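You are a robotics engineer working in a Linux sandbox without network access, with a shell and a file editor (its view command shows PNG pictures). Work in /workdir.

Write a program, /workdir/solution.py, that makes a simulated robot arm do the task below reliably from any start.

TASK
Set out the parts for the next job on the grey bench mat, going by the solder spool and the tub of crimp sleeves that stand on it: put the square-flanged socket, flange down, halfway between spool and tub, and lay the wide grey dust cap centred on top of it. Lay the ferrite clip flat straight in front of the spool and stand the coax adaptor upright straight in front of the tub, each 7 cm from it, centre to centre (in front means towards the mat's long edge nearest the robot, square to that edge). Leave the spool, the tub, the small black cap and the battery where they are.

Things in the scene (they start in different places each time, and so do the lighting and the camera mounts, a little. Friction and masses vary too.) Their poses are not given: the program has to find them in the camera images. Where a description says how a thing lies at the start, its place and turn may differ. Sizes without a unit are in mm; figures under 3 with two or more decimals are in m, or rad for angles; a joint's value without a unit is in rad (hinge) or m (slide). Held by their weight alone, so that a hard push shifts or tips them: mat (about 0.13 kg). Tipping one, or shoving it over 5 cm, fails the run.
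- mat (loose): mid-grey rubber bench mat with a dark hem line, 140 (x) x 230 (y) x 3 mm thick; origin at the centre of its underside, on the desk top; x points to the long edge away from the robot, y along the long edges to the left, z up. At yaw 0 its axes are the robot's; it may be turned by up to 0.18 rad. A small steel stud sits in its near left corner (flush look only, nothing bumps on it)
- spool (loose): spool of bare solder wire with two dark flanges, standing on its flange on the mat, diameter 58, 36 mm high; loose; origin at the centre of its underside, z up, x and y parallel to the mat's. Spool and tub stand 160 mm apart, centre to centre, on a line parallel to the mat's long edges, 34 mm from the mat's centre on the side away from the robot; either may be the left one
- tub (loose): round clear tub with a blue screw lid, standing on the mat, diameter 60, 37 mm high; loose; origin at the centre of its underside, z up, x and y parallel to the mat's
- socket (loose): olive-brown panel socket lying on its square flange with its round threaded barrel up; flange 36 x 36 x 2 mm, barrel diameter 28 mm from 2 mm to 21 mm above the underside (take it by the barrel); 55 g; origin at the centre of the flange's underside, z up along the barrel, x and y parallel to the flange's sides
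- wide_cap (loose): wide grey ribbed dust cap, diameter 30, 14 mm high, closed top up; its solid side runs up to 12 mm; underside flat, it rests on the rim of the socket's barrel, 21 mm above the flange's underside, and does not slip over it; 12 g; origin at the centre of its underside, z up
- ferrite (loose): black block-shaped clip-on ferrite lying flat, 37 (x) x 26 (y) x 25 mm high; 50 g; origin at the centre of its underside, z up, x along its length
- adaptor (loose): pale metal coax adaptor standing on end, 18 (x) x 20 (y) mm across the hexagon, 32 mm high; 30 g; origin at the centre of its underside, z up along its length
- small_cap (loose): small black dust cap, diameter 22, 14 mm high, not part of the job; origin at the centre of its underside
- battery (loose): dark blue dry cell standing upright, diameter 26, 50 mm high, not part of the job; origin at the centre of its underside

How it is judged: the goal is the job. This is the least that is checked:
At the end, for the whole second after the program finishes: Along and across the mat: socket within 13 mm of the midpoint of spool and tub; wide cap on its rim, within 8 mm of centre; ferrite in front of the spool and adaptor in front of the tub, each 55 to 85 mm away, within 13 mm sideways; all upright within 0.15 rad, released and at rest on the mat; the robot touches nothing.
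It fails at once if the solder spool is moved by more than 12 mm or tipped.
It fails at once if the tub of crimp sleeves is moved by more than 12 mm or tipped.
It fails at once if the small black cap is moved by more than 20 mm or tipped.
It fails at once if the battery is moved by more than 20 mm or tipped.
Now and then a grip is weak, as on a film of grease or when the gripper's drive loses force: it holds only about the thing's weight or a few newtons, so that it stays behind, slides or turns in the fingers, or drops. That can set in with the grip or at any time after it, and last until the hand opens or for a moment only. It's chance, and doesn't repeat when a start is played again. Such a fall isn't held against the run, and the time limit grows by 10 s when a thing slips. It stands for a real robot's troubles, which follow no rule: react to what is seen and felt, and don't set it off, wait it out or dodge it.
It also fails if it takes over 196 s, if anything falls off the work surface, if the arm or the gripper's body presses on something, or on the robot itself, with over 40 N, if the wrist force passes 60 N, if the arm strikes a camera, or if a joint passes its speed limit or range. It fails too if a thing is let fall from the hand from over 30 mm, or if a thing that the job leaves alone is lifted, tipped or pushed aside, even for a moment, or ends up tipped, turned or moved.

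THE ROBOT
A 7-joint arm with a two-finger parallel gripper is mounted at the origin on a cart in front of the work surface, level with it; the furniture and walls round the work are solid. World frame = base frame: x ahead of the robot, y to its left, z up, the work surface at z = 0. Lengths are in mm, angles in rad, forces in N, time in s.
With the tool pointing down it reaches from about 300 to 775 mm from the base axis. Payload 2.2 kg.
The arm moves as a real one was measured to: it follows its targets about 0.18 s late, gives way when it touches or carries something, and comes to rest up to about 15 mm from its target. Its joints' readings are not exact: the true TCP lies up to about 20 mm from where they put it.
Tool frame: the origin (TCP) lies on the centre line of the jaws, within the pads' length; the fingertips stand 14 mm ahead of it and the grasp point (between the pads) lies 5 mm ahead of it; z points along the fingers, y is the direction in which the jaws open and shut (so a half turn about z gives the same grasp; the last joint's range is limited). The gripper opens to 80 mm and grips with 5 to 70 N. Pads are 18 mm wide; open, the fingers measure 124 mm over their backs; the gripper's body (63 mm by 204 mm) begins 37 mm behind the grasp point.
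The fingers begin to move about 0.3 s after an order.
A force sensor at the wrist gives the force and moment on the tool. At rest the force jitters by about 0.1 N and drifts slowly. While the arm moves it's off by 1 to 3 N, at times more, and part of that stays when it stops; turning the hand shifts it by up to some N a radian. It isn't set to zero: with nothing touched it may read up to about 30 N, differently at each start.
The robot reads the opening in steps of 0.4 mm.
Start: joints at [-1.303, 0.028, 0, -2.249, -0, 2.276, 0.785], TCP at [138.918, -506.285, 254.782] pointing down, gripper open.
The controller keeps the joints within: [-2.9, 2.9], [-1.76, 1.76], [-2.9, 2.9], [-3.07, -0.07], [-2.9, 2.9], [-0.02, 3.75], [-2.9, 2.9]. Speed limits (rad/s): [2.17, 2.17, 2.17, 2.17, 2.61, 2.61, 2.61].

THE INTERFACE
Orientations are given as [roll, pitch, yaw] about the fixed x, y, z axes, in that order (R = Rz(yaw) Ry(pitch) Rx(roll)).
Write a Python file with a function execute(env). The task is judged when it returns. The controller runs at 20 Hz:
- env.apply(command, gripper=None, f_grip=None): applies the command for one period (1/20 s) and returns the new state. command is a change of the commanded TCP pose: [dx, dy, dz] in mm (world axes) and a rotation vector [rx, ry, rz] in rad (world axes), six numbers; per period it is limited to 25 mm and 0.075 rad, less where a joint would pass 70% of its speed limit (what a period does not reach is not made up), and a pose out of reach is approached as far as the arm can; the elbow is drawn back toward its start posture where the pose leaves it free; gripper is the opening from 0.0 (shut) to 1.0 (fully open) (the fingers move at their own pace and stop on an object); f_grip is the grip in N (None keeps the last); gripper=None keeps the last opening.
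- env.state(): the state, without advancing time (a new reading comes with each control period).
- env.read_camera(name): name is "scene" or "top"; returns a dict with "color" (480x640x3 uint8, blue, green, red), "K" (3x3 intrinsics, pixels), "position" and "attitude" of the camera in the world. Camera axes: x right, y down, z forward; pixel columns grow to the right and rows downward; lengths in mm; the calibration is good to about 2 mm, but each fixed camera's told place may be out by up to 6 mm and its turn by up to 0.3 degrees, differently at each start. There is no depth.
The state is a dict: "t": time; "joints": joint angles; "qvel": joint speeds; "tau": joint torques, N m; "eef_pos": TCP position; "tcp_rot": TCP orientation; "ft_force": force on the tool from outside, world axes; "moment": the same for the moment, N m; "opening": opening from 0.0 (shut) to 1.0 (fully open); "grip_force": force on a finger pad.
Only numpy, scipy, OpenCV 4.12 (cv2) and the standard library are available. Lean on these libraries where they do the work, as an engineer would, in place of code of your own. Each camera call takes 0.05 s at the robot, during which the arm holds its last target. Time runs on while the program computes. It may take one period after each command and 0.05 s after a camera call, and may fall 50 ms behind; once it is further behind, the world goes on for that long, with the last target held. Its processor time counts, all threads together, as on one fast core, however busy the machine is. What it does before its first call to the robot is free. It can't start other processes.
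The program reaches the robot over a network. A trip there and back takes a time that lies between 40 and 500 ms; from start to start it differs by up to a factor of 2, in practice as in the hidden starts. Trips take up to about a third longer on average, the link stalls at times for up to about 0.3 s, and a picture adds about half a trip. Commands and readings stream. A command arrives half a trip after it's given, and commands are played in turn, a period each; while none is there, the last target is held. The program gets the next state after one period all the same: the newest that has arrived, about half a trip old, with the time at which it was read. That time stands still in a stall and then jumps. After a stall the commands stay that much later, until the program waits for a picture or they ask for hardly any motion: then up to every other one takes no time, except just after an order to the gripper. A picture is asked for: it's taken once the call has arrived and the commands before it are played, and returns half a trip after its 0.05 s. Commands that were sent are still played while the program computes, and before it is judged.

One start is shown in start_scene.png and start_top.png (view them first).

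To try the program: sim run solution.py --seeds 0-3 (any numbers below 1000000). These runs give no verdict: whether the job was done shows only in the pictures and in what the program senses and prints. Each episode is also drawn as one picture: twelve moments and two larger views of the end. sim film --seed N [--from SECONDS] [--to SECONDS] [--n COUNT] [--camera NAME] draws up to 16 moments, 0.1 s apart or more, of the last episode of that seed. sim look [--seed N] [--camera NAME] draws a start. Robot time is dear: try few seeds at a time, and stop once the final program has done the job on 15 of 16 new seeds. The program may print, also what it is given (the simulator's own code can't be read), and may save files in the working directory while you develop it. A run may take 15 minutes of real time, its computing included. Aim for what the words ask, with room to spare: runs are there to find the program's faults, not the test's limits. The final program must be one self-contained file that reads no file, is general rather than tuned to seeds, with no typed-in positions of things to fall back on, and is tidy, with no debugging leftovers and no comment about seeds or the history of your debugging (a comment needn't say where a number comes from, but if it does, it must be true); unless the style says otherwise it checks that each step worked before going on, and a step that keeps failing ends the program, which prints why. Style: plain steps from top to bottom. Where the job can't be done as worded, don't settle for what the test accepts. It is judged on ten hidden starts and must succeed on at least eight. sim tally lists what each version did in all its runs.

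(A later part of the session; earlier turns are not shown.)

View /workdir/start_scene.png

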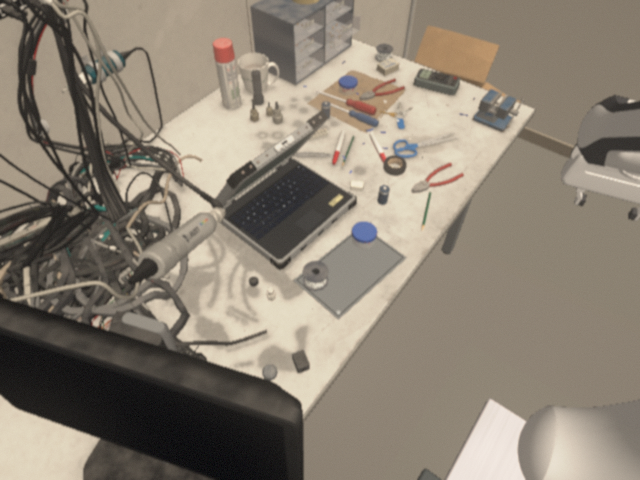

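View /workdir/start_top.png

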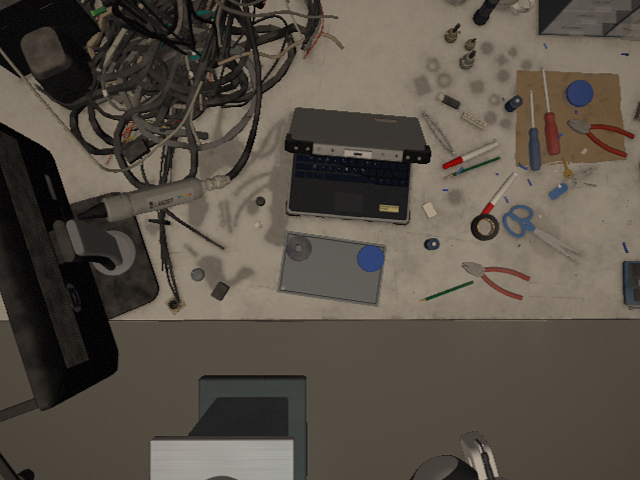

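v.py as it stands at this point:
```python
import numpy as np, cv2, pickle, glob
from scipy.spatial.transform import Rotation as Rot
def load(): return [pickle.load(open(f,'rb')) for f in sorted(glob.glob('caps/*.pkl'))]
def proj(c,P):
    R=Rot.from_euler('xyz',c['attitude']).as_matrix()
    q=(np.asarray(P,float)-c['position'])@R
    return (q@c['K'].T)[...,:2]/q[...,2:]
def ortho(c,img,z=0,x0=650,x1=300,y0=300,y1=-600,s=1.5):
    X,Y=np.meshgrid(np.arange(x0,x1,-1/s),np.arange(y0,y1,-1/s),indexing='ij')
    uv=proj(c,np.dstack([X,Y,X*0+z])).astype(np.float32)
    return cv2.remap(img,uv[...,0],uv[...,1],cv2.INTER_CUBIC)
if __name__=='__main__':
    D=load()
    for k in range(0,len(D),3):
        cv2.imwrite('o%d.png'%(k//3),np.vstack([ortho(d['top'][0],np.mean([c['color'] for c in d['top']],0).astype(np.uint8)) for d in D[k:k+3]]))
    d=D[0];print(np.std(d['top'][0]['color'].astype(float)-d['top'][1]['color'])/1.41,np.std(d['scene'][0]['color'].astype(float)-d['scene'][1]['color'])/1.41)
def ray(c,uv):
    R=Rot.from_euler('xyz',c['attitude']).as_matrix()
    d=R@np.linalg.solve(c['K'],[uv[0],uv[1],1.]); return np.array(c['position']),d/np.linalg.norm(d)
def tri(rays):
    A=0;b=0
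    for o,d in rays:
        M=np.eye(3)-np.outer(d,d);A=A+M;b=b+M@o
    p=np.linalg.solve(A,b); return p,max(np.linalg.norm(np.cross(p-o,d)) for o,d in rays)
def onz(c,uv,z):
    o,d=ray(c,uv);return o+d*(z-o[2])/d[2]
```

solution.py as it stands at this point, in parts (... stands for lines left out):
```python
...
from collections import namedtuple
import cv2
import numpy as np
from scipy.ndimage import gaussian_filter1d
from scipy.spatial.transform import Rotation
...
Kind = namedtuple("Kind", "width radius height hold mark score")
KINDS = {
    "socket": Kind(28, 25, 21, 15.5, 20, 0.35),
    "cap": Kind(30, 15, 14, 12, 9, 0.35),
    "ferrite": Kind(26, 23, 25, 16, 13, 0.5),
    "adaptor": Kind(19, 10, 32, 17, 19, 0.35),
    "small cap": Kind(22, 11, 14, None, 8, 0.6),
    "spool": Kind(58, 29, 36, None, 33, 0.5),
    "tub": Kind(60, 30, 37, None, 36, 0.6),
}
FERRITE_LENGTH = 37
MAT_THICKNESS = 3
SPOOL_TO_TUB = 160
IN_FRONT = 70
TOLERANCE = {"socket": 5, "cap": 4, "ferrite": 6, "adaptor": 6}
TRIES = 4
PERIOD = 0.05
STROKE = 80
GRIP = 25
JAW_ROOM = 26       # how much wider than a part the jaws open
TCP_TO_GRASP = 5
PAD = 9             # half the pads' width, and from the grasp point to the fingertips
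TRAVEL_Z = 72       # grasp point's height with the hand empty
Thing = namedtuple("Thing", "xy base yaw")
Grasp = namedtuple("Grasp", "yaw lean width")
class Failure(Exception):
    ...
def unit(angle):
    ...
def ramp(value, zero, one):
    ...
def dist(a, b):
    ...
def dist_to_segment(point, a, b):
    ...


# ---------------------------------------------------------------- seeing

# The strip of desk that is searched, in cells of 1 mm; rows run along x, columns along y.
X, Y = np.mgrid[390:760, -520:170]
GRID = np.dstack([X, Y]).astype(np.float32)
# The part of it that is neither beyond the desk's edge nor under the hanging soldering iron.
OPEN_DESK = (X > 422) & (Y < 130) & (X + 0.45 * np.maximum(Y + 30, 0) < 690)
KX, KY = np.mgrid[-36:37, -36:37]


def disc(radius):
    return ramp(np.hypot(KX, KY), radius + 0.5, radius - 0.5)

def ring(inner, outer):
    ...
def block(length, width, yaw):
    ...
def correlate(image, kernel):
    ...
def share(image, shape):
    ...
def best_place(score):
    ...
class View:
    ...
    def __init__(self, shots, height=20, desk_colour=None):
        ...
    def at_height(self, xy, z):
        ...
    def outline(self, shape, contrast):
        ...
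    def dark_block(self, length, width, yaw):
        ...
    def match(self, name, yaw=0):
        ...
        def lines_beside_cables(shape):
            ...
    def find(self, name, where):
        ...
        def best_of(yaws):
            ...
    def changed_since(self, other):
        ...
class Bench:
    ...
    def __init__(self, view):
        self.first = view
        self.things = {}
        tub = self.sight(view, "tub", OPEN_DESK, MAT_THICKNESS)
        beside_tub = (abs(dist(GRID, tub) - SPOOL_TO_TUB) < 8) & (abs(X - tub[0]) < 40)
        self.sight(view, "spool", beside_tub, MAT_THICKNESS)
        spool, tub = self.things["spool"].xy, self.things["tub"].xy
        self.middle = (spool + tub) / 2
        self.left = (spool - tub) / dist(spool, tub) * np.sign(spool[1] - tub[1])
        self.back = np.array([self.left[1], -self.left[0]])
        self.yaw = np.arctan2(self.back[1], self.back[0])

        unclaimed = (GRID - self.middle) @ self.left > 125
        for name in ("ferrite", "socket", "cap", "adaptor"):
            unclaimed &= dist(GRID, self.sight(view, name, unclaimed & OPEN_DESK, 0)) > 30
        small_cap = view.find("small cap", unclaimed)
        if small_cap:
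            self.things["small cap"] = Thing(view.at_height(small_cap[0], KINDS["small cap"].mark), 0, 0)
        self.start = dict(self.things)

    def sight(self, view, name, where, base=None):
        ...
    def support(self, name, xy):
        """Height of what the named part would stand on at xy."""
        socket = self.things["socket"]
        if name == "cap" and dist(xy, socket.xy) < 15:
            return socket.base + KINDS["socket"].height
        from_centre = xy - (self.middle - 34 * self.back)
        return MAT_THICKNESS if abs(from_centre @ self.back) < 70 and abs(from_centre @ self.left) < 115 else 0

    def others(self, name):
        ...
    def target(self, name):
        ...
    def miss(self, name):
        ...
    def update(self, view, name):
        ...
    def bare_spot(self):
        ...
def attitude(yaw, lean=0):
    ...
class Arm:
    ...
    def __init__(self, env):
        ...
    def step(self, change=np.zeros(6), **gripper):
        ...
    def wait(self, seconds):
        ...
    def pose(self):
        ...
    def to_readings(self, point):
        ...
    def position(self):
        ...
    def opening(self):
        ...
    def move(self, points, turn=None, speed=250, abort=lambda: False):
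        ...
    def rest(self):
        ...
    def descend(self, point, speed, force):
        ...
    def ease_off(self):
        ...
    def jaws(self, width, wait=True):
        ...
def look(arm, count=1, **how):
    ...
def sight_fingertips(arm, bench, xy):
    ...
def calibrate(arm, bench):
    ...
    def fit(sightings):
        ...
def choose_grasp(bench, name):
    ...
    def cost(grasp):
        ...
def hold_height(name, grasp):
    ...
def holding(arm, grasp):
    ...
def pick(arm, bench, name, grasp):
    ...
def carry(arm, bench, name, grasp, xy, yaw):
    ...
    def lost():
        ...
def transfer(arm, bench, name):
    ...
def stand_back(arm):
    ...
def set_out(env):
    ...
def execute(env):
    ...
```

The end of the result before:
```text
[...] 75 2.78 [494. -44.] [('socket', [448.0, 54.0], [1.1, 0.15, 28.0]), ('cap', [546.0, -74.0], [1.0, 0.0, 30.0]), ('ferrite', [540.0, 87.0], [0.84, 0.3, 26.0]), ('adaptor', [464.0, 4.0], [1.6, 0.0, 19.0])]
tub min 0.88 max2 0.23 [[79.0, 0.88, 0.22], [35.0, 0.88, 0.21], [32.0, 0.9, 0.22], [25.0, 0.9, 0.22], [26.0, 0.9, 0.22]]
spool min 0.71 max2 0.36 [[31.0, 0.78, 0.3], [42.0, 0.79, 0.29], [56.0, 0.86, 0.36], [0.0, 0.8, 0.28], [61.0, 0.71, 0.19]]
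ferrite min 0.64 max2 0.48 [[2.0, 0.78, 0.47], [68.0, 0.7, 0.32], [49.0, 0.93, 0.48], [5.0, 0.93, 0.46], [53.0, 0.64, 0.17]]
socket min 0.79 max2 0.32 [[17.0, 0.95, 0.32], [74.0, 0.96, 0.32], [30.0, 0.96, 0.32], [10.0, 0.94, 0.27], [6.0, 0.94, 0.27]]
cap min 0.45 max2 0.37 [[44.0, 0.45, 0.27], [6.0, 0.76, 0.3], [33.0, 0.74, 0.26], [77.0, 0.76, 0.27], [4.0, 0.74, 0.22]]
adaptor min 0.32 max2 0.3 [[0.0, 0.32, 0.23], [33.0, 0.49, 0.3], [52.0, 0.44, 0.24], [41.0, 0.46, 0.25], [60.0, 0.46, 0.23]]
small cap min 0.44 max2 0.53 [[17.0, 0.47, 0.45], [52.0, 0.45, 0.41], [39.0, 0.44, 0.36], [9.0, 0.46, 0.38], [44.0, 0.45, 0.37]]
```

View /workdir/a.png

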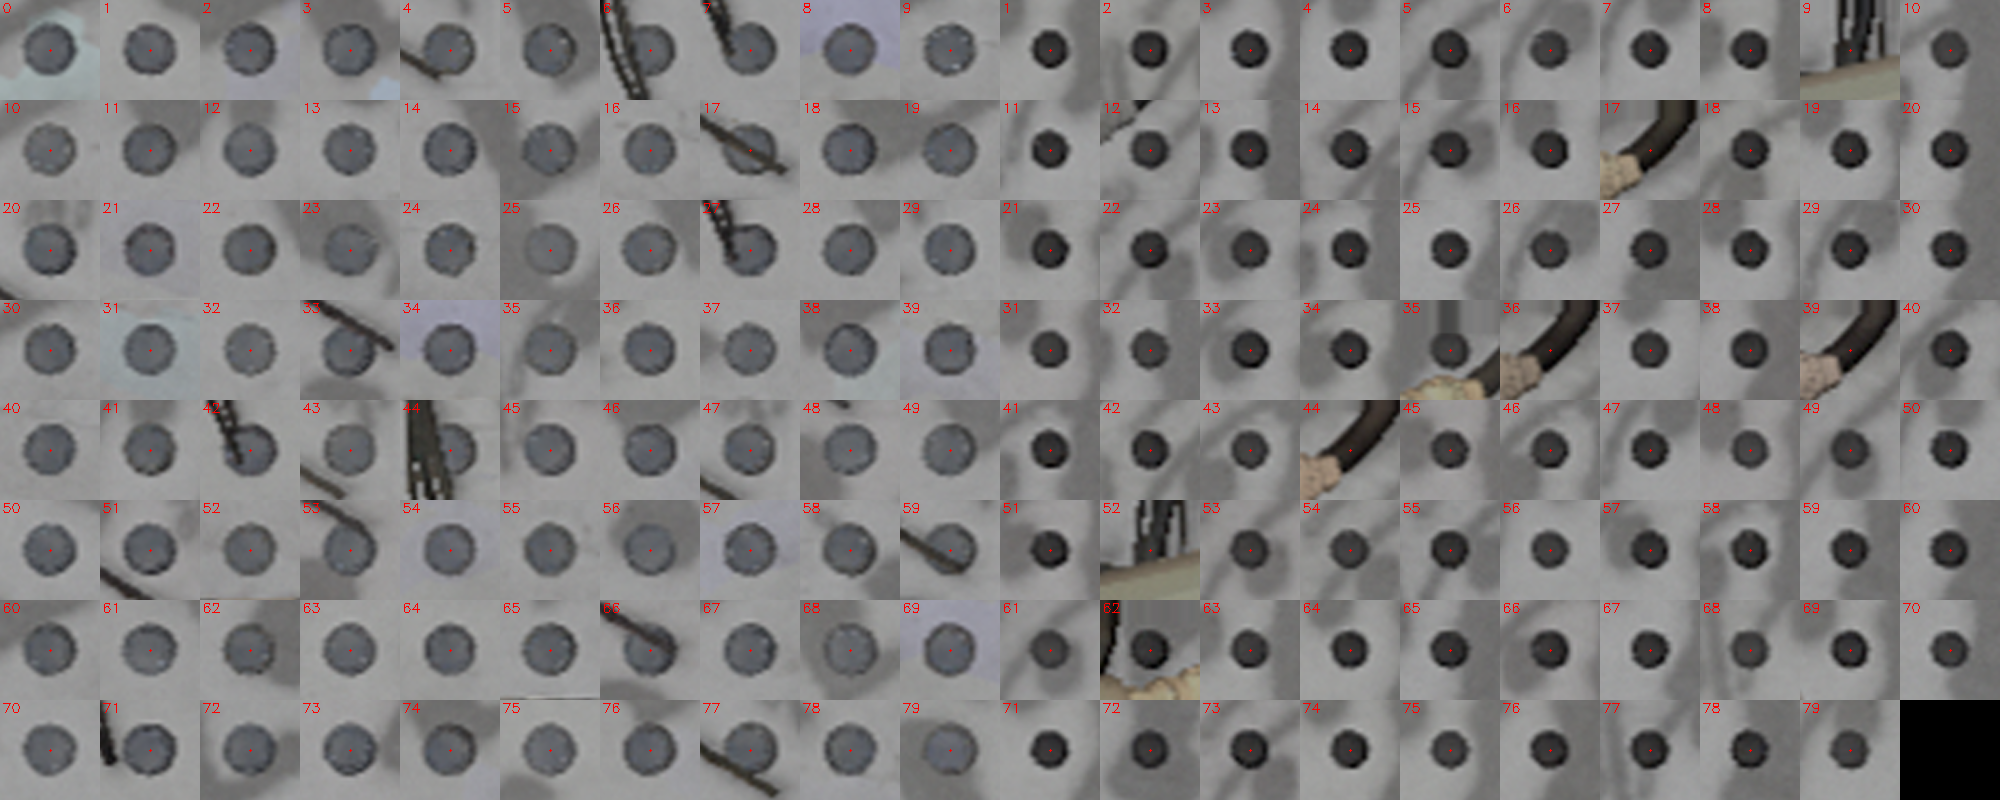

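```bash
cd /workdir; python3 - <<'E'
s=open('solution.py').read()
s=s.replace('''        unclaimed = (GRID - self.middle) @ self.left > 125
''','''        unclaimed = ~self.on_mat(GRID, margin=8) & ((GRID - self.middle) @ self.left > 90)
''')
s=s.replace('''        from_centre = xy - (self.middle - 34 * self.back)
        return MAT_THICKNESS if abs(from_centre @ self.back) < 70 and abs(from_centre @ self.left) < 115 else 0
''','''        return MAT_THICKNESS if self.on_mat(xy) else 0

    def on_mat(self, xy, margin=0):
        from_centre = xy - (self.middle - 34 * self.back)
        return (abs(from_centre @ self.back) < 70 + margin) & (abs(from_centre @ self.left) < 115 + margin)
''')
s=s.replace('''# The part of it that is neither beyond the desk's edge nor under the hanging soldering iron.
OPEN_DESK = (X > 422) & (Y < 130) & (X + 0.45 * np.maximum(Y + 30, 0) < 690)''','''# The part of it that is clear of the desk's edge, the monitor, the hanging soldering iron and the laptop.
OPEN_DESK = (X > 422) & (Y < 130) & (X + 0.45 * np.maximum(Y + 30, 0) < 690) & ((X < 635) | (Y > -135))''')
open('solution.py','w').write(s)
E
cat > tail.py <<'E'

# ---- development logging (appended to a copy only)
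import pickle, time, os
np.set_printoptions(suppress=True,linewidth=200,precision=1)
_execute=execute
class _Env:
    def __init__(s,e): s.e=e;s.log=[];s.shots=[];s.c=np.zeros(6)
    def state(s): return s.e.state()
    def apply(s,c,**k):
        r=s.e.apply(c,**k);s.c=s.c+c;s.log.append(dict(r,c=s.c,**k));return r
    def read_camera(s,n):
        r=s.e.read_camera(n);s.shots.append(r);return r
_d=Arm.descend
def _descend(s,p,speed,force):
    t=s.state['t'];r=_d(s,p,speed,force);print('   t%.1f-%.1f descend'%(t,s.state['t']),p,'err',s.position()-p,'touch',r);return r
Arm.descend=_descend
_j=Arm.jaws
def _jaws(s,w,wait=True):
    _j(s,w,wait)
    if wait: print('   t%.1f jaws'%s.state['t'],w,round(s.opening(),1),round(s.state['grip_force'],1),s.position())
Arm.jaws=_jaws
_c=calibrate
def calibrate(a,b):
    print({k:v.xy for k,v in b.things.items()});_c(a,b);print('   t%.1f cal'%a.state['t'],np.round(a.scale,4),a.to_readings(np.array([520,-100,0]))-[520,-100,0])
_g=choose_grasp
def choose_grasp(b,n):
    g=_g(b,n);print('  ',n,[round(float(x),2) for x in g]);return g
_b=best_place
_sc=[]
def best_place(s):
    p,v=_b(s);_sc.append(round(float(v),2));return p,v
_u=Bench.update
def _update(s,v,n):
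    try: return _u(s,v,n)
    finally:
        d=s.things[n].xy-s.target(n);print('   seen',np.array([d@s.back,d@s.left]),_sc[-2:])
Bench.update=_update
def execute(env):
    e=_Env(env)
    try: _execute(e)
    finally:
        n='runs/%d.pkl'%time.time_ns();os.makedirs('runs',exist_ok=True);pickle.dump((e.log,e.shots),open(n,'wb'));print(n,_sc)
E
cat solution.py tail.py > dev.py; sim run dev.py --seeds 3-4
```

```text
seed 3: ran (103.24 s, 1.87 s of it while the program computed)
  peaks (forces smoothed over 0.04 s; joint_speed as a share of its limit): {'wrist_N': 15.53, 'joint_speed': 0.7}
  printed:
    {'tub': array([ 564.1, -193.5]), 'spool': array([ 568.4, -352.6]), 'ferrite': array([572. , -51.2]), 'socket': array([531.6,  97.3]), 'cap': array([486.1,   8.1]), 'adaptor': array([483.2, -59.6]), 'small cap': array([630.8, -95.5])}
       t14.5-19.2 descend [522. -99. -21.] err [-0.3 -0.2 38.4] touch True
       t20.0 cal (1.0071-0.0187j) [ 4.1 -3.1  8.4]
       socket [1.2, 0.3, 28.0]
       t21.8-23.9 descend [531.6  97.3  17.4] err [-0.5 -0.6  1.2] touch False
       t24.9 jaws 0 25.8 24.8 [530.9  97.4  16.8]
       t29.4-33.3 descend [ 566.2 -273.2   11.4] err [ 0.6 -0.2  9.9] touch True
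       t34.5 jaws 54 53.8 0.0 [ 566.8 -273.5   19.1]
       seen [-0.2  1.7] [0.93, 0.61]
    socket: 1.7 mm from its place at 40 s
       cap [0.8, 0.0, 30.0]
       t42.1-44.6 descend [486.1   8.1  12. ] err [-1.  -0.5  1.2] touch False
       t45.6 jaws 0 27.7 25.0 [485.8   8.5  11.3]
    cap: slipped from the fingers
       t48.5 jaws 56 56.0 0.0 [499.1  10.3  58.9]
       seen [-69.2 281.3] [0.61, 0.92]
    cap: 289.7 mm from its place at 51 s
       cap [0.8, 0.0, 30.0]
       t53.2-55.3 descend [489.2   8.   12. ] err [-0.6  0.2  1.4] touch False
       t56.3 jaws 0 27.7 25.0 [489.4   7.7  11. ]
       t60.3-63.2 descend [ 566.  -271.4   27. ] err [-0.5 -0.9  7.3] touch True
       t64.4 jaws 56 56.0 0.0 [ 566.5 -272.4   32.2]
       seen [-2.2  2.7] [0.92, 0.94]
    cap: 3.5 mm from its place at 70 s
       ferrite [0.42, 0.0, 26.0]
       t71.9-74.0 descend [572.  -51.2  16. ] err [-0.5 -0.1  1.2] touch False
       t75.0 jaws 0 25.8 24.8 [572.7 -51.4  14.8]
       t78.6-80.9 descend [ 499.  -354.5   10. ] err [0.8 0.3 8.5] touch True
       t82.0 jaws 52 52.0 0.0 [ 500.  -354.2   17.2]
       seen [0.7 0.1] [0.94, 0.97]
    ferrite: 0.7 mm from its place at 85 s
       adaptor [0.8, 0.0, 19.0]
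       t87.7-91.7 descend [483.2 -59.6  17. ] err [-1.9  0.1 -0.8] touch False
       t92.7 jaws 0 17.0 25.0 [482.8 -59.6  15.9]
       t95.3-97.7 descend [ 493.9 -195.4   11. ] err [-0.6  0.4  8.9] touch True
       t98.9 jaws 45 45.0 0.0 [ 493.5 -195.4   18.9]
       seen [-1.5 -0.1] [0.97, 0.66]
    adaptor: 1.5 mm from its place at 102 s
    Done: all four parts are seen in their places.
    runs/1799219628893940690.pkl [0.94, 0.92, 0.94, 0.92, 0.95, 0.64, 0.97, 0.92, 0.48, 0.93, 0.61, 0.92, 0.94, 0.97, 0.66]
seed 4: ran (94.05 s, 1.73 s of it while the program computed)
  peaks (forces smoothed over 0.04 s; joint_speed as a share of its limit): {'wrist_N': 20.51, 'joint_speed': 0.7}
  printed:
    {'tub': array([ 580.5, -211.1]), 'spool': array([ 555.4, -367.2]), 'ferrite': array([541.7, -87.9]), 'socket': array([ 485.8, -128.1]), 'cap': array([490.,  26.]), 'adaptor': array([596.4, -19.2]), 'small cap': array([680.5, -58.2])}
       t15.3-20.6 descend [478. -34. -21.] err [-0.4 -1.  37.5] touch True
       t21.4 cal (1.0107-0.013j) [  7.1 -12.8   7.5]
       socket [0.3, 0.0, 28.0]
       t23.0-25.6 descend [ 485.8 -128.1   15.5] err [-1.   0.2  1.4] touch False
       t26.7 jaws 0 26.5 25.0 [ 485.5 -128.3   13.4]
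       t29.6-31.8 descend [ 567.9 -289.4    9.5] err [-0.6  0.4  8.9] touch True
       t33.1 jaws 54 53.8 0.3 [ 567.9 -289.7   17.1]
       seen [1.3 1.2] [0.93, 0.96]
    socket: 1.8 mm from its place at 37 s
       cap [0.8, 0.0, 30.0]
       t39.6-41.8 descend [490.  26.  12.] err [-0.8 -0.4  0.8] touch False
       t42.9 jaws 0 28.4 25.0 [490.5  25.9   9.7]
       t47.0-49.8 descend [ 569.5 -287.8   27. ] err [-0.5 -0.8  9.1] touch True
       t51.1 jaws 56 56.0 0.0 [ 568.5 -289.    32.4]
       seen [-2.1  2.4] [0.96, 0.84]
    cap: 3.2 mm from its place at 55 s
       ferrite [0.0, 0.0, 26.0]
       t57.1-59.4 descend [541.7 -87.9  16. ] err [-1.  -1.7  0.3] touch False
       t60.4 jaws 0 25.8 24.9 [542.4 -88.5  13. ]
       t63.7-66.6 descend [ 487.  -356.2   10. ] err [-0.6 -0.1  7.1] touch True
       t67.9 jaws 52 52.0 0.0 [ 486.7 -355.9   15.8]
       seen [-0.6  0.2] [0.84, 0.94]
    ferrite: 0.6 mm from its place at 71 s
       adaptor [0.8, 0.0, 19.0]
       t74.0-78.0 descend [596.4 -19.2  17. ] err [-0.9  0.5  0.7] touch False
       t79.1 jaws 0 18.1 25.0 [596.9 -18.8  14.2]
       t82.4-88.2 descend [ 512. -200.   11.] err [-0.3  0.   5.7] touch True
       t89.4 jaws 45 45.0 0.0 [ 513.  -200.5   16.3]
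       seen [-0.6 -1.2] [0.94, 0.7]
    adaptor: 1.4 mm from its place at 92 s
    Done: all four parts are seen in their places.
    runs/1799219604594741040.pkl [0.91, 0.92, 0.93, 0.96, 0.95, 0.58, 0.98, 0.95, 0.48, 0.93, 0.96, 0.84, 0.94, 0.7]
seed 3 drawn, picture: /workdir/pics/film_15_3.png
seed 4 drawn, picture: /workdir/pics/film_15_4.png
2 run
```

View /workdir/pics/film_15_3.png

```bash
cd /workdir; cat > v7.py <<'E'
from v import *
import sys
rows=[]
for f in sys.argv[1:]:
    log,shots=pickle.load(open(f,'rb'))
    ims=[ortho(s,s['color'],25,620,430,-140,-430,1.35) for s in shots[2:]][-6:]
    ims=[np.clip(i*1.4,0,255).astype('u1') for i in ims];ims+=[ims[0]*0]*6
    rows.append(np.hstack(ims[1:6]))
cv2.imwrite('a.png',np.vstack(rows))
E
python3 v7.py runs/*.pkl; cat > tr.py <<'E'
import pickle,sys,numpy as np
np.set_printoptions(suppress=True,linewidth=200,precision=1)
log,_=pickle.load(open(sys.argv[1],'rb'));a,b,k=map(float,sys.argv[2:5])
for l in log[::int(k)]:
    if a<l['t']<b: print(round(l['t'],2),l['eef_pos'],l['c'][:3]+log[0]['eef_pos']-l['eef_pos'],l['ft_force'],round(l['opening']*80,1),round(l['grip_force'],1),l.get('gripper',''),np.abs(l['qvel']).max().round(2))
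E
python3 tr.py runs/1799219628893940690.pkl 44 49 2; echo; python3 tr.py runs/1799219604594741040.pkl 79 91 2;python3 - <<'E'
import pickle,glob,numpy as np
for f in glob.glob('/workdir/runs/*'):
    log,_=pickle.load(open(f,'rb'));q=np.array([np.abs(l['qvel'])/[2.17,2.17,2.17,2.17,2.61,2.61,2.61] for l in log]);t=np.array([l['t'] for l in log])
    print(t[q.max(1)>.6].round(1),q.max(0).round(2));F=np.array([l['ft_force'] for l in log]);F=np.linalg.norm(F-F[0],axis=1);print(np.unique(t[F>8].round()),F.max())
    j=np.array([l['joints'] for l in log]);print(j.min(0).round(2),j.max(0).round(2))
E
```

View /workdir/a.png

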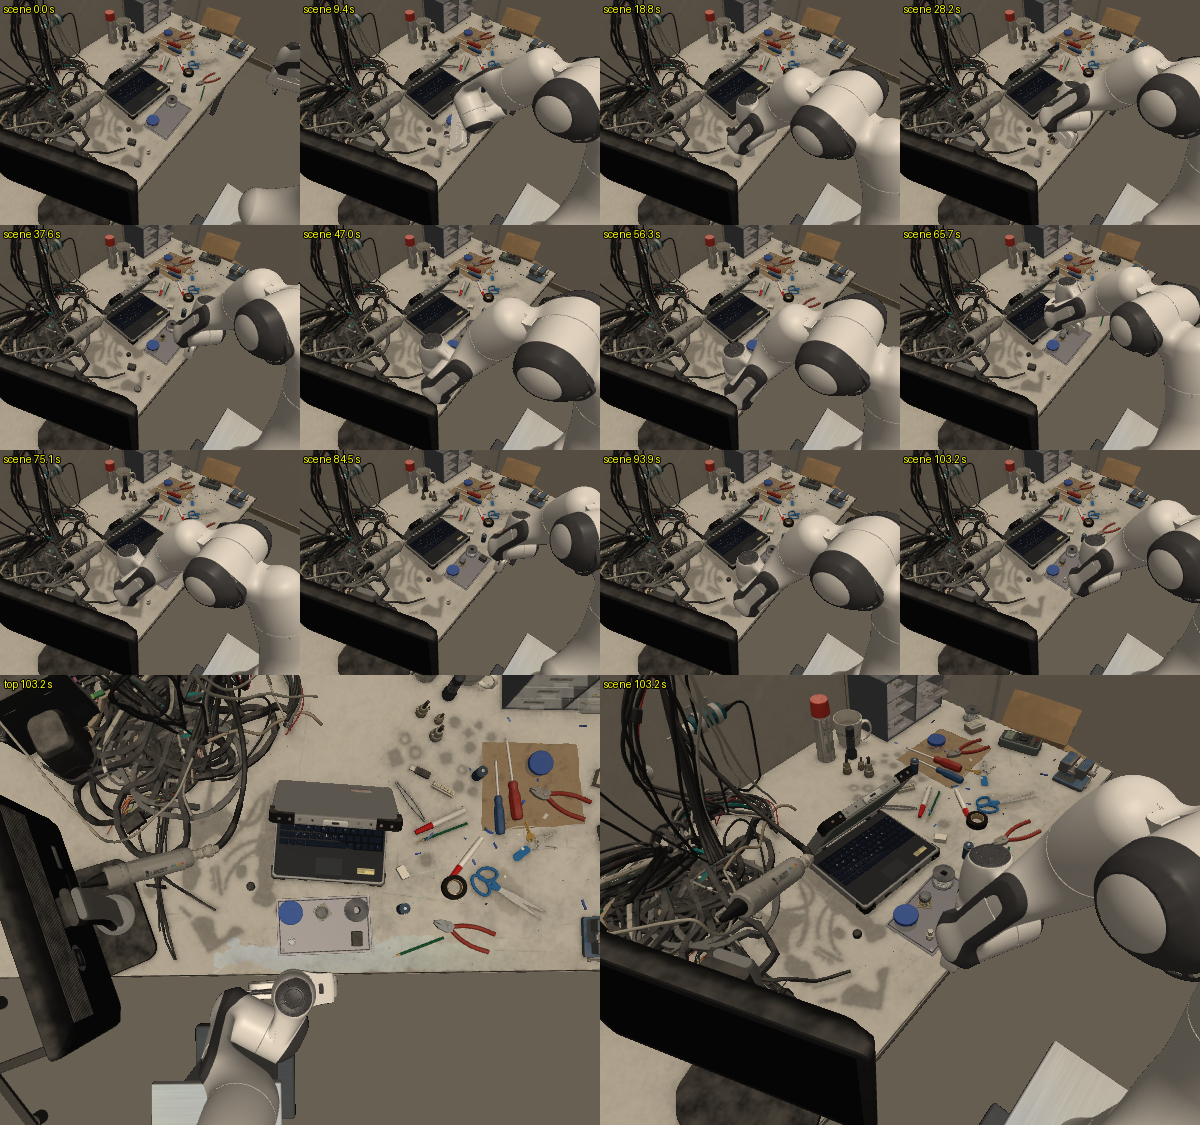

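```text
44.03 [491.5   3.2  37.1] [  6.4   2.  -13.6] [ 1.3 -0.5  0.2] 56.0 0.0  0.08
44.13 [491.3   3.7  34.7] [  6.6   1.8 -12.6] [ 1.4 -0.2  0.1] 56.0 0.0  0.08
44.23 [491.2   4.2  32.5] [  6.9   1.6 -11.5] [ 1.3 -0.3  0.2] 56.0 0.0  0.07
44.33 [491.    4.6  30.6] [  7.1   1.4 -10.3] [ 1.9 -0.1  0.5] 56.0 0.0  0.06
44.43 [490.9   5.2  29. ] [ 7.4  1.1 -9.3] [ 1.6 -0.5  0.4] 56.0 0.0  0.05
44.53 [490.8   5.6  27.7] [ 7.6  0.8 -8.3] [ 1.2 -0.1 -0. ] 56.0 0.0  0.04
44.63 [490.9   5.9  26.6] [ 7.6  0.6 -7.6] [ 1.7 -0.1  0. ] 56.0 0.0  0.03
44.73 [491.1   6.2  25.9] [ 7.5  0.3 -6.8] [ 1.5 -0.4  0.1] 56.0 0.0  0.03
44.83 [491.2   6.4  25.3] [ 7.3  0.1 -6.2] [ 1.7 -0.3  0.1] 56.0 0.0  0.02
44.93 [491.4   6.5  25. ] [ 7.1 -0.1 -5.9] [ 1.2 -0.4  0.2] 56.0 0.0  0.02
45.03 [491.6   6.6  24.8] [ 7.  -0.1 -5.7] [ 1.2 -0.   0.2] 56.0 0.0  0.01
45.13 [491.6   6.7  24.6] [ 7.  -0.2 -5.5] [ 1.3 -0.3 -0.1] 56.0 0.0  0.01
45.23 [491.7   6.7  24.7] [ 6.9 -0.3 -5.6] [ 1.3 -0.5  0.1] 52.0 0.0  0.01
45.33 [491.7   6.7  24.7] [ 6.9 -0.3 -5.6] [ 1.3 -0.2  0.1] 42.8 0.0  0.01
45.43 [491.7   6.8  24.7] [ 6.8 -0.3 -5.6] [ 1.2 -0.1  0.1] 32.8 0.0  0.01
45.53 [491.7   6.8  24.7] [ 6.8 -0.3 -5.6] [ 1.2 -0.1  0.2] 27.7 25.0  0.01
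45.63 [491.7   6.8  24.7] [ 6.8 -0.4 -5.6] [ 1.2 -0.1  0.2] 27.7 25.0  0.01
45.73 [491.8   6.9  24.7] [ 6.7 -0.4 -5.1] [ 1.2 -0.2  0.1] 28.0 1.8  0.01
45.83 [491.9   6.9  24.7] [ 6.7 -0.4 -2.7] [ 1.3 -0.   0.1] 28.4 0.4  0.01
45.93 [491.8   7.   24.7] [ 6.9 -0.3  2.9] [ 1.4 -0.1  0.2] 28.4 0.4  0.01
46.03 [491.8   7.   24.7] [ 7.  -0.3 10.3] [ 1.3 -0.3  0.1] 28.4 0.4  0.01
46.13 [492.    7.1  24.8] [ 6.9 -0.2 18.2] [ 0.9 -0.2 -0. ] 28.4 0.4  0.01
46.23 [492.8   7.2  25.2] [ 6.3 -0.2 25.8] [ 1.2 -0.2  0.3] 28.4 0.4  0.02
46.33 [494.3   7.4  26.4] [ 4.8 -0.2 32.5] [ 1.3  0.1 -0.2] 28.4 0.4  0.04
46.43 [496.2   7.4  30.1] [ 3.  -0.1 36.3] [ 0.8 -0.6 -0.3] 28.4 0.4  0.12
46.53 [498.2   7.4  36.4] [ 1.1  0.  35.5] [ 1.4 -0.2 -0.7] 17.0 0.0  0.18
46.63 [500.2   7.4  44.6] [-0.9  0.1 29.8] [ 0.4 -0.5  0.2] 2.6 0.0  0.21
46.73 [502.1   7.3  53.3] [-2.7  0.1 21.5] [ 0.6 -0.   0.4] 0.4 0.0  0.21
46.83 [503.6   7.4  61.5] [-4.2  0.  13.3] [ 1.8 -0.1  0.3] 0.4 0.0  0.18
46.93 [504.7   7.7  67.9] [-5.3 -0.2  7. ] [ 1.7 -0.5  0.8] 0.4 0.0  0.12
47.03 [505.3   7.8  71.5] [-5.9 -0.4  3.4] [1.5 0.  0.7] 0.4 0.0  0.05
47.13 [505.3   8.   72.5] [-5.9 -0.5  2.4] [ 1.8 -0.2  0.1] 0.4 0.0  0.01
47.23 [505.2   8.1  72.4] [-5.8 -0.7  2.5] [ 1.5 -0.2 -0.1] 0.4 0.0 0.7 0.01
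47.33 [505.1   8.2  72.4] [-5.7 -0.7  2.5] [ 1.5 -0.4 -0.2] 0.4 0.0  0.0
47.43 [505.1   8.2  72.4] [-5.7 -0.8  2.5] [ 1.4 -0.2 -0.2] 0.4 0.0  0.01
47.53 [505.1   8.2  72.4] [-5.7 -0.8  2.5] [ 1.5 -0.4 -0.2] 0.4 0.0  0.01
47.63 [505.1   8.2  72.4] [-5.8 -0.8  2.5] [ 1.4 -0.6 -0.2] 0.4 0.0  0.01
47.73 [505.1   8.3  72.4] [-5.8 -0.8  2.5] [ 1.5 -0.4  0. ] 1.1 0.0  0.01
47.83 [505.1   8.3  72.4] [-5.7 -0.8  2.5] [ 1.5 -0.4  0.1] 8.8 0.0  0.01
47.93 [505.1   8.3  72.4] [-5.7 -0.8  2.5] [ 1.6 -0.3 -0. ] 18.4 0.0  0.01
48.03 [505.1   8.3  72.3] [-5.7 -0.8  2.5] [ 1.6 -0.4 -0. ] 28.4 0.0  0.01
48.13 [505.1   8.3  72.4] [-5.7 -0.9  2.5] [ 1.4 -0.3 -0.1] 38.3 0.0  0.01
48.23 [505.1   8.3  72.4] [-5.7 -0.9  2.5] [ 1.6 -0.4 -0.1] 48.3 0.0  0.01
48.33 [505.1   8.3  72.3] [-5.7 -0.8  2.5] [ 1.5 -0.3 -0. ] 54.9 0.0  0.01
48.43 [505.1   8.3  72.3] [-5.7 -0.9  2.5] [ 1.6 -0.2 -0.1] 56.0 0.0  0.01
48.53 [505.1   8.4  72.3] [-5.7 -0.9  2.5] [ 1.4 -0.2 -0.1] 56.0 0.0  0.01
48.63 [505.1   8.4  72.4] [-5.2 -0.8  2.8] [ 1.4 -0.2 -0. ] 56.0 0.0  0.01
48.73 [505.1   8.4  72.3] [-2.5 -0.5  4.4] [ 1.3 -0.1  0.1] 56.0 0.0  0.0
48.83 [505.1   8.3  72.3] [2.2 0.  7.3] [ 1.6 -0.3  0. ] 56.0 0.0  0.0
48.93 [505.1   8.4  72.3] [6.2 0.4 9.6] [ 1.5 -0.1  0. ] 56.0 0.0  0.01

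79.02 [605.9 -31.7  26.8] [ 8.2 -1.9 -7.9] [-3.5 -0.2 -1.5] 18.1 25.0  0.01
79.12 [605.9 -31.7  26.8] [ 8.2 -1.9 -7.8] [-3.4 -0.3 -1.3] 18.1 25.0  0.01
79.22 [605.9 -31.7  26.8] [ 8.2 -1.9 -6.6] [-3.5 -0.2 -1.3] 18.1 25.0  0.01
79.32 [605.9 -31.7  26.8] [ 8.3 -1.9 -2.8] [-3.5 -0.2 -1.1] 18.1 25.0  0.01
79.42 [605.9 -31.7  26.8] [ 8.4 -1.9  3.6] [-3.5 -0.3 -1.3] 18.1 25.0  0.01
79.52 [605.9 -31.7  26.8] [ 8.6 -2.  11. ] [-3.5 -0.3 -1.5] 18.1 25.0  0.01
79.62 [606.  -31.7  26.8] [ 8.7 -2.  18.5] [-3.3 -0.4 -1.8] 18.1 25.0  0.01
79.72 [606.7 -31.6  27.3] [ 8.2 -2.  25.7] [-3.4 -1.  -2. ] 18.1 25.0  0.02
79.82 [608.3 -31.7  28.5] [ 6.7 -2.  32. ] [-3.5 -0.5 -2.3] 18.1 25.0  0.03
79.92 [610.4 -31.8  31.6] [ 4.8 -1.9 36.4] [-3.4 -0.8 -2.3] 18.1 25.0  0.07
80.02 [612.3 -32.   37.3] [ 3.  -1.7 37.9] [-3.4  0.3 -2.4] 18.1 25.0  0.12
80.12 [613.9 -32.2  44.8] [ 1.6 -1.5 35.6] [-4.  -0.2 -2.3] 18.1 25.0  0.15
80.22 [615.4 -32.4  53.2] [ 0.1 -1.4 29.5] [-4.1 -0.8 -1.9] 18.1 25.0  0.16
80.32 [616.6 -32.4  61.6] [-1.1 -1.3 21.6] [-4.2 -0.6 -1.4] 18.1 25.0  0.16
80.42 [617.6 -32.5  69.5] [-2.1 -1.2 13.7] [-3.8 -0.6 -1.8] 18.1 25.0  0.14
80.52 [618.3 -32.6  76.2] [-2.8 -1.2  7. ] [-3.7 -0.1 -1.9] 18.1 25.0  0.11
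80.62 [618.8 -32.6  81. ] [-3.3 -1.2  2.2] [-3.6 -0.3 -1.7] 18.1 25.0  0.07
80.72 [618.9 -33.1  82.8] [-3.3 -0.7  0.4] [-3.5 -0.5 -1.7] 18.1 25.0  0.01
80.82 [618.9 -33.4  82.9] [-3.5 -0.6  0.3] [-3.4 -0.7 -2.2] 18.1 25.0  0.0
80.92 [618.9 -33.4  82.9] [-5.1 -2.7  0.2] [-3.6 -0.4 -2.1] 18.1 25.0  0.0
81.02 [618.8 -33.4  82.9] [-10.4  -9.7  -0.1] [-3.5 -0.5 -2.2] 18.1 25.0  0.0
81.12 [618.8 -33.3  82.9] [-19.4 -21.5  -0.6] [-3.6 -0.4 -2.1] 18.1 25.0  0.01
81.22 [618.8 -33.4  82.9] [-30.  -35.1  -1.3] [-3.4 -0.4 -2.2] 18.1 25.0  0.01
81.32 [618.7 -34.2  82.8] [-40.5 -48.2  -1.9] [-3.3  0.2 -2. ] 18.1 25.0  0.05
81.42 [617.3 -37.9  82.2] [-49.8 -58.4  -1.8] [-1.8  1.3 -1.7] 18.1 25.0  0.13
81.52 [612.1 -46.6  80.6] [-55.2 -63.6  -0.9] [-1.5  0.8 -1.6] 18.1 25.0  0.19
81.62 [604.  -59.3  79.3] [-57.6 -64.8  -0.2] [-3.2 -0.7 -1.7] 18.1 25.0  0.3
81.72 [594.3 -73.8  78.4] [-57.3 -64.9   0.1] [-2.5 -0.6 -0.8] 18.1 25.0  0.35
81.82 [583.8 -88.7  77.8] [-53.3 -65.6   0.5] [-2.4  0.  -2.5] 18.1 25.0  0.38
81.92 [ 572.8 -103.5   77.3] [-46.4 -67.6   0.9] [-4.1  0.7 -3.2] 18.1 25.0  0.39
82.02 [ 561.7 -118.    76.7] [-38.1 -70.2   1.5] [-3.4  0.1 -3.2] 18.1 25.0  0.39
82.12 [ 551.1 -132.3   76.3] [-28.3 -70.7   1.9] [-5.7  0.4 -2.2] 18.1 25.0  0.39
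82.22 [ 541.8 -147.1   76.2] [-17.3 -65.2   1.9] [-4.1  0.5 -2.8] 18.1 25.0  0.38
82.32 [ 534.7 -162.8   76.6] [ -8.1 -52.7   1.6] [-5.2 -1.5 -1.3] 18.1 25.0  0.38
82.42 [ 529.4 -179.3   77.2] [ -2.  -36.6   1. ] [-3.2 -0.7 -1.9] 18.1 25.0  0.38
82.52 [ 524.2 -194.8   77.7] [  3.2 -21.1   0.5] [-3.3 -0.4 -2.7] 18.1 25.0  0.37
82.62 [ 520.  -206.7   78.2] [ 7.4 -9.1 -0. ] [-3.9 -1.4 -3. ] 18.1 25.0  0.33
82.72 [ 519.  -213.1   79.3] [ 8.4 -2.7 -1.1] [-4.8 -1.5 -2. ] 18.1 25.0  0.24
82.82 [ 519.9 -214.9   80.3] [ 7.5 -0.9 -2.2] [-4.2 -1.1 -2.1] 18.1 25.0  0.14
82.92 [ 520.8 -214.7   80.9] [ 6.5 -1.2 -2.7] [-4.7 -0.9 -1.4] 18.1 25.0  0.08
83.02 [ 521.3 -213.9   80.9] [ 6.1 -2.  -2.7] [-4.3 -0.2 -2.2] 18.1 25.0  0.05
83.12 [ 521.7 -212.9   80.8] [ 5.7 -2.9 -2.6] [-4.5 -0.7 -2.1] 18.1 25.0  0.04
83.22 [ 521.8 -212.4   80.6] [ 5.6 -3.4 -2.4] [-4.3 -1.1 -2. ] 18.1 25.0  0.05
83.32 [ 521.8 -212.3   80.4] [ 5.5 -3.6 -2.2] [-4.2 -1.2 -1.9] 18.1 25.0  0.05
83.42 [ 521.9 -212.2   80.3] [ 5.5 -3.6 -2.2] [-4.1 -1.  -2.2] 18.1 25.0  0.05
83.52 [ 521.9 -212.1   80.2] [ 5.4 -3.7 -2. ] [-4.  -1.  -1.8] 18.1 25.0  0.05
83.62 [ 522.1 -212.    80.2] [ 5.3 -3.9 -2. ] [-4.3 -1.1 -1.9] 18.1 25.0  0.05
83.72 [ 522.2 -211.8   80. ] [ 5.2 -4.1 -1.8] [-4.5 -0.8 -1.9] 18.1 25.0  0.05
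83.82 [ 522.3 -211.6   80. ] [ 5.1 -4.2 -1.8] [-4.4 -0.6 -2.1] 18.1 25.0  0.05
83.92 [ 522.3 -211.6   79.9] [ 5.  -4.2 -1.7] [-4.4 -0.8 -2.1] 18.1 25.0  0.05
84.02 [ 522.3 -211.6   79.8] [ 5.  -4.2 -1.6] [-4.5 -0.7 -2.1] 18.1 25.0  0.04
84.12 [ 522.4 -211.7   79.8] [ 5.  -4.2 -1.6] [-4.4 -0.7 -2.1] 18.1 25.0  0.04
84.22 [ 522.4 -211.6   79.7] [ 5.  -4.2 -1.5] [-4.4 -0.8 -2.1] 18.1 25.0  0.04
84.32 [ 522.4 -211.6   79.6] [ 5.  -4.2 -1.4] [-4.4 -0.9 -1.9] 18.1 25.0  0.04
84.42 [ 522.4 -211.6   79.6] [ 5.  -4.2 -1.4] [-4.3 -0.7 -2. ] 18.1 25.0  0.04
84.52 [ 522.4 -211.6   79.5] [ 4.9 -4.2 -1.3] [-4.3 -0.7 -2.1] 18.1 25.0  0.04
84.62 [ 522.5 -211.6   79.5] [ 4.6 -4.3 -2. ] [-4.4 -0.8 -1.9] 18.1 25.0  0.03
84.72 [ 522.5 -211.6   79.4] [ 4.1 -4.6 -3.3] [-4.3 -0.8 -1.8] 18.1 25.0  0.03
84.82 [ 522.5 -211.7   79.4] [ 3.4 -4.8 -4.6] [-4.2 -0.6 -1.8] 18.1 25.0  0.03
84.92 [ 522.5 -211.6   79.4] [ 2.8 -5.1 -6. ] [-4.3 -0.7 -1.8] 18.1 25.0  0.03
85.02 [ 522.5 -211.7   79.3] [ 2.3 -5.3 -7.3] [-4.3 -0.5 -1.7] 18.1 25.0  0.03
85.12 [ 522.3 -211.9   79.3] [ 1.9 -5.3 -8.6] [-4.3 -0.7 -1.9] 18.1 25.0  0.03
85.22 [ 522.1 -212.3   79.2] [  1.5  -5.1 -10.1] [-4.2 -0.7 -1.9] 18.1 25.0  0.03
85.32 [ 522.  -212.7   79.2] [  1.2  -4.9 -11.8] [-4.4 -0.3 -2. ] 18.1 25.0  0.03
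85.42 [ 521.6 -213.2   78.9] [  1.   -4.6 -13.3] [-4.4 -0.8 -1.7] 18.1 25.0  0.03
85.52 [ 521.1 -213.4   78.1] [  1.   -4.4 -14.5] [-4.3 -0.8 -2.1] 18.1 25.0  0.03
85.62 [ 520.4 -213.6   76.7] [  1.4  -4.2 -15.2] [-4.3 -1.2 -1.7] 18.1 25.0  0.03
85.72 [ 519.6 -213.7   75.1] [  1.9  -4.2 -15.5] [-4.4 -1.3 -2.2] 18.1 25.0  0.03
85.82 [ 518.7 -213.7   73.4] [  2.6  -4.2 -15.8] [-3.9 -0.6 -2.4] 18.1 25.0  0.03
85.92 [ 518.  -213.7   71.6] [  3.2  -4.2 -16. ] [-3.9 -1.1 -2.4] 18.1 25.0  0.04
86.02 [ 517.5 -213.7   69.7] [  3.7  -4.2 -16.1] [-3.8 -0.6 -2.1] 18.1 25.0  0.04
86.12 [ 517.1 -213.8   67.7] [  4.2  -4.1 -16.1] [-4.2 -0.8 -1.6] 18.1 25.0  0.04
86.22 [ 516.7 -213.7   65.7] [  4.6  -4.2 -16.1] [-4.5 -1.3 -2.3] 18.1 25.0  0.04
86.32 [ 516.5 -213.7   63.6] [  5.   -4.2 -16.1] [-4.  -1.  -1.9] 18.1 25.0  0.05
86.42 [ 516.3 -213.6   61.7] [  5.3  -4.3 -16.1] [-4.3 -0.9 -1.4] 18.1 25.0  0.05
86.52 [ 516.1 -213.6   59.7] [  5.7  -4.3 -16.1] [-3.6 -0.5 -2. ] 18.1 25.0  0.05
86.62 [ 516.  -213.6   57.7] [  6.   -4.4 -16.1] [-4.3 -1.  -2. ] 18.1 25.0  0.05
86.72 [ 515.9 -213.5   55.7] [  6.4  -4.5 -16.2] [-4.2 -0.6 -2. ] 18.1 25.0  0.05
86.82 [ 515.8 -213.3   53.8] [  6.7  -4.7 -16.3] [-3.7 -1.  -2.2] 18.1 25.0  0.05
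86.92 [ 515.6 -213.3   51.8] [  7.1  -4.8 -16.3] [-4.3 -1.1 -1.8] 18.1 25.0  0.05
87.02 [ 515.4 -213.2   49.8] [  7.5  -5.  -16.3] [-4.3 -1.4 -1.6] 18.1 25.0  0.05
87.12 [ 515.3 -213.    47.9] [  8.   -5.2 -16.4] [-4.6 -1.1 -2.2] 18.1 25.0  0.05
87.22 [ 515.  -212.9   45.9] [  8.5  -5.4 -16.4] [-4.2 -0.7 -1.3] 18.1 25.0  0.05
87.32 [ 514.9 -212.8   44. ] [  9.   -5.6 -16.5] [-4.6 -0.9 -1.7] 18.1 25.0  0.04
87.42 [ 514.9 -212.8   42.2] [  9.4  -5.7 -16.6] [-3.9 -0.7 -1.8] 18.1 25.0  0.05
87.52 [ 515.  -212.8   40.3] [  9.5  -5.9 -16.7] [-4.2 -0.7 -1.8] 18.1 25.0  0.05
87.62 [ 515.3 -212.9   38.3] [  9.6  -5.9 -16.7] [-4.8 -0.9 -1.7] 18.1 25.0  0.05
87.72 [ 515.6 -213.    36.4] [  9.6  -5.9 -16.5] [-3.9 -0.5 -2.1] 18.1 25.0  0.05
87.82 [ 515.9 -213.1   34.5] [  9.5  -5.9 -16.1] [-3.8 -0.9 -1.7] 18.1 25.0  0.06
87.92 [ 516.2 -213.2   32.5] [  9.4  -5.8 -15.3] [-3.8 -1.1 -2. ] 18.1 25.0  0.06
88.02 [ 516.5 -213.4   30.5] [  9.3  -5.7 -14.4] [-4.3 -1.2 -1.8] 18.1 25.0  0.05
88.12 [ 517.  -213.6   29.1] [  9.   -5.6 -13.8] [-4.9 -0.6  0.6] 18.1 25.0  0.02
88.22 [ 517.7 -213.9   29.2] [  8.3  -5.3 -11.2] [-4.5 -0.5  0.3] 18.1 25.0  0.02
88.32 [ 518.1 -214.    29.2] [ 7.9 -5.2 -8.2] [-4.8 -0.4  1.6] 18.1 25.0 0.5625 0.01
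88.42 [ 518.4 -214.1   29.2] [ 7.6 -5.1 -8.1] [-4.9 -0.4  2. ] 18.1 25.0  0.01
88.52 [ 518.6 -214.3   29.1] [ 7.4 -4.9 -8.1] [-5.  -0.4  2.6] 18.1 25.0  0.01
88.62 [ 518.8 -214.3   29.2] [ 7.2 -4.9 -8.2] [-4.3 -0.6 -0.5] 18.1 25.0  0.01
88.72 [ 518.8 -214.3   29.3] [ 7.2 -4.9 -8.2] [-4.3 -0.6 -1.1] 18.1 25.0  0.01
88.82 [ 518.8 -214.3   29.3] [ 7.2 -4.9 -8.3] [-4.3 -0.5 -0.9] 18.1 25.0  0.01
88.92 [ 518.8 -214.3   29.3] [ 7.1 -4.9 -8.2] [-4.1 -0.4 -1.4] 21.0 0.0  0.01
89.02 [ 518.8 -214.2   29.1] [ 7.1 -5.  -8.1] [-4.2 -0.9 -1.4] 29.9 0.0  0.01
89.12 [ 518.8 -214.2   28.9] [ 7.2 -5.  -7.9] [-4.2 -0.9 -1.2] 39.5 0.0  0.01
89.22 [ 518.8 -214.2   28.8] [ 7.2 -5.  -7.8] [-4.3 -1.  -1.5] 44.2 0.0  0.01
89.32 [ 518.7 -214.2   28.8] [ 7.2 -5.  -7.7] [-4.4 -1.1 -1.5] 45.0 0.0  0.01
89.42 [ 518.8 -214.2   28.8] [ 7.2 -5.  -7.8] [-4.4 -1.  -1.3] 45.0 0.0  0.01
89.52 [ 518.8 -214.2   28.8] [ 7.2 -5.  -7.1] [-4.3 -0.9 -1.3] 45.0 0.0  0.01
89.62 [ 518.8 -214.2   28.8] [ 7.3 -5.  -3.7] [-4.4 -1.  -1.4] 45.0 0.0  0.01
89.72 [ 518.8 -214.2   28.8] [ 7.5 -5.   3.9] [-4.3 -1.  -1.4] 45.0 0.0  0.01
89.82 [ 518.8 -214.2   28.8] [ 7.7 -5.1 14.2] [-4.3 -1.  -1.4] 45.0 0.0  0.01
89.92 [ 518.9 -214.3   28.9] [ 7.8 -5.2 25.1] [-4.1 -0.8 -1.3] 45.0 0.0  0.01
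90.02 [ 519.5 -214.5   29.2] [ 7.5 -5.1 35.5] [-4.4 -1.2 -1.4] 45.0 0.0  0.02
90.12 [ 521.1 -215.1   30.5] [ 6.1 -4.5 43.5] [-4.5 -1.3 -2.2] 45.0 0.0  0.03
90.22 [ 523.2 -215.9   34.5] [ 4.1 -3.8 44.9] [-4.5 -1.4 -2.5] 45.0 0.0  0.11
90.32 [ 525.1 -216.5   42.4] [ 2.3 -3.2 38.8] [-4.7 -0.9 -2.5] 45.0 0.0  0.2
90.42 [ 527.1 -217.1   53.3] [-0.1 -2.5 28. ] [-4.  -0.2 -2.7] 45.0 0.0  0.25
90.52 [ 529.  -217.7   65.1] [-5.6 -1.9 16. ] [-4.1 -1.1 -1.6] 45.0 0.0  0.23
90.62 [ 530.3 -218.2   75.1] [-18.7  -1.2   5.6] [-4.2 -1.2 -0.7] 45.0 0.0  0.17
90.72 [ 531.  -218.6   81.2] [-39.2  -0.6  -1.2] [-4.5 -1.2 -1. ] 45.0 0.0  0.08
90.82 [ 531.  -218.8   83. ] [-62.4  -0.1  -4. ] [-4.4 -0.9 -1.2] 45.0 0.0  0.01
90.92 [ 530.2 -219.    82.6] [-85.1   0.4  -4.5] [-3.6 -1.  -1.5] 45.0 0.0  0.04
[ 3.3  3.4 13.9 14.  14.  14.1 14.1 14.2 14.2 14.3 14.3 14.4 14.4 14.5
 14.5] [0.33 0.21 0.35 0.31 0.7  0.24 0.6 ]
[19. 20. 81.] 15.781142831633245
[-1.3   0.03 -0.32 -2.65 -0.09  2.26 -1.97] [ 0.17  0.78  0.44 -1.71  2.26  2.95  0.79]
[14.8 14.9 14.9 15.  15.  15.1 15.1 15.2 15.2 15.3 15.3 15.4 15.4] [0.33 0.21 0.37 0.33 0.7  0.3  0.62]
[21.] 20.303706936189126
[-1.3   0.03 -0.23 -2.53 -0.14  2.28 -2.03] [ 0.21  0.76  0.46 -1.77  2.3   2.95  0.79]
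```

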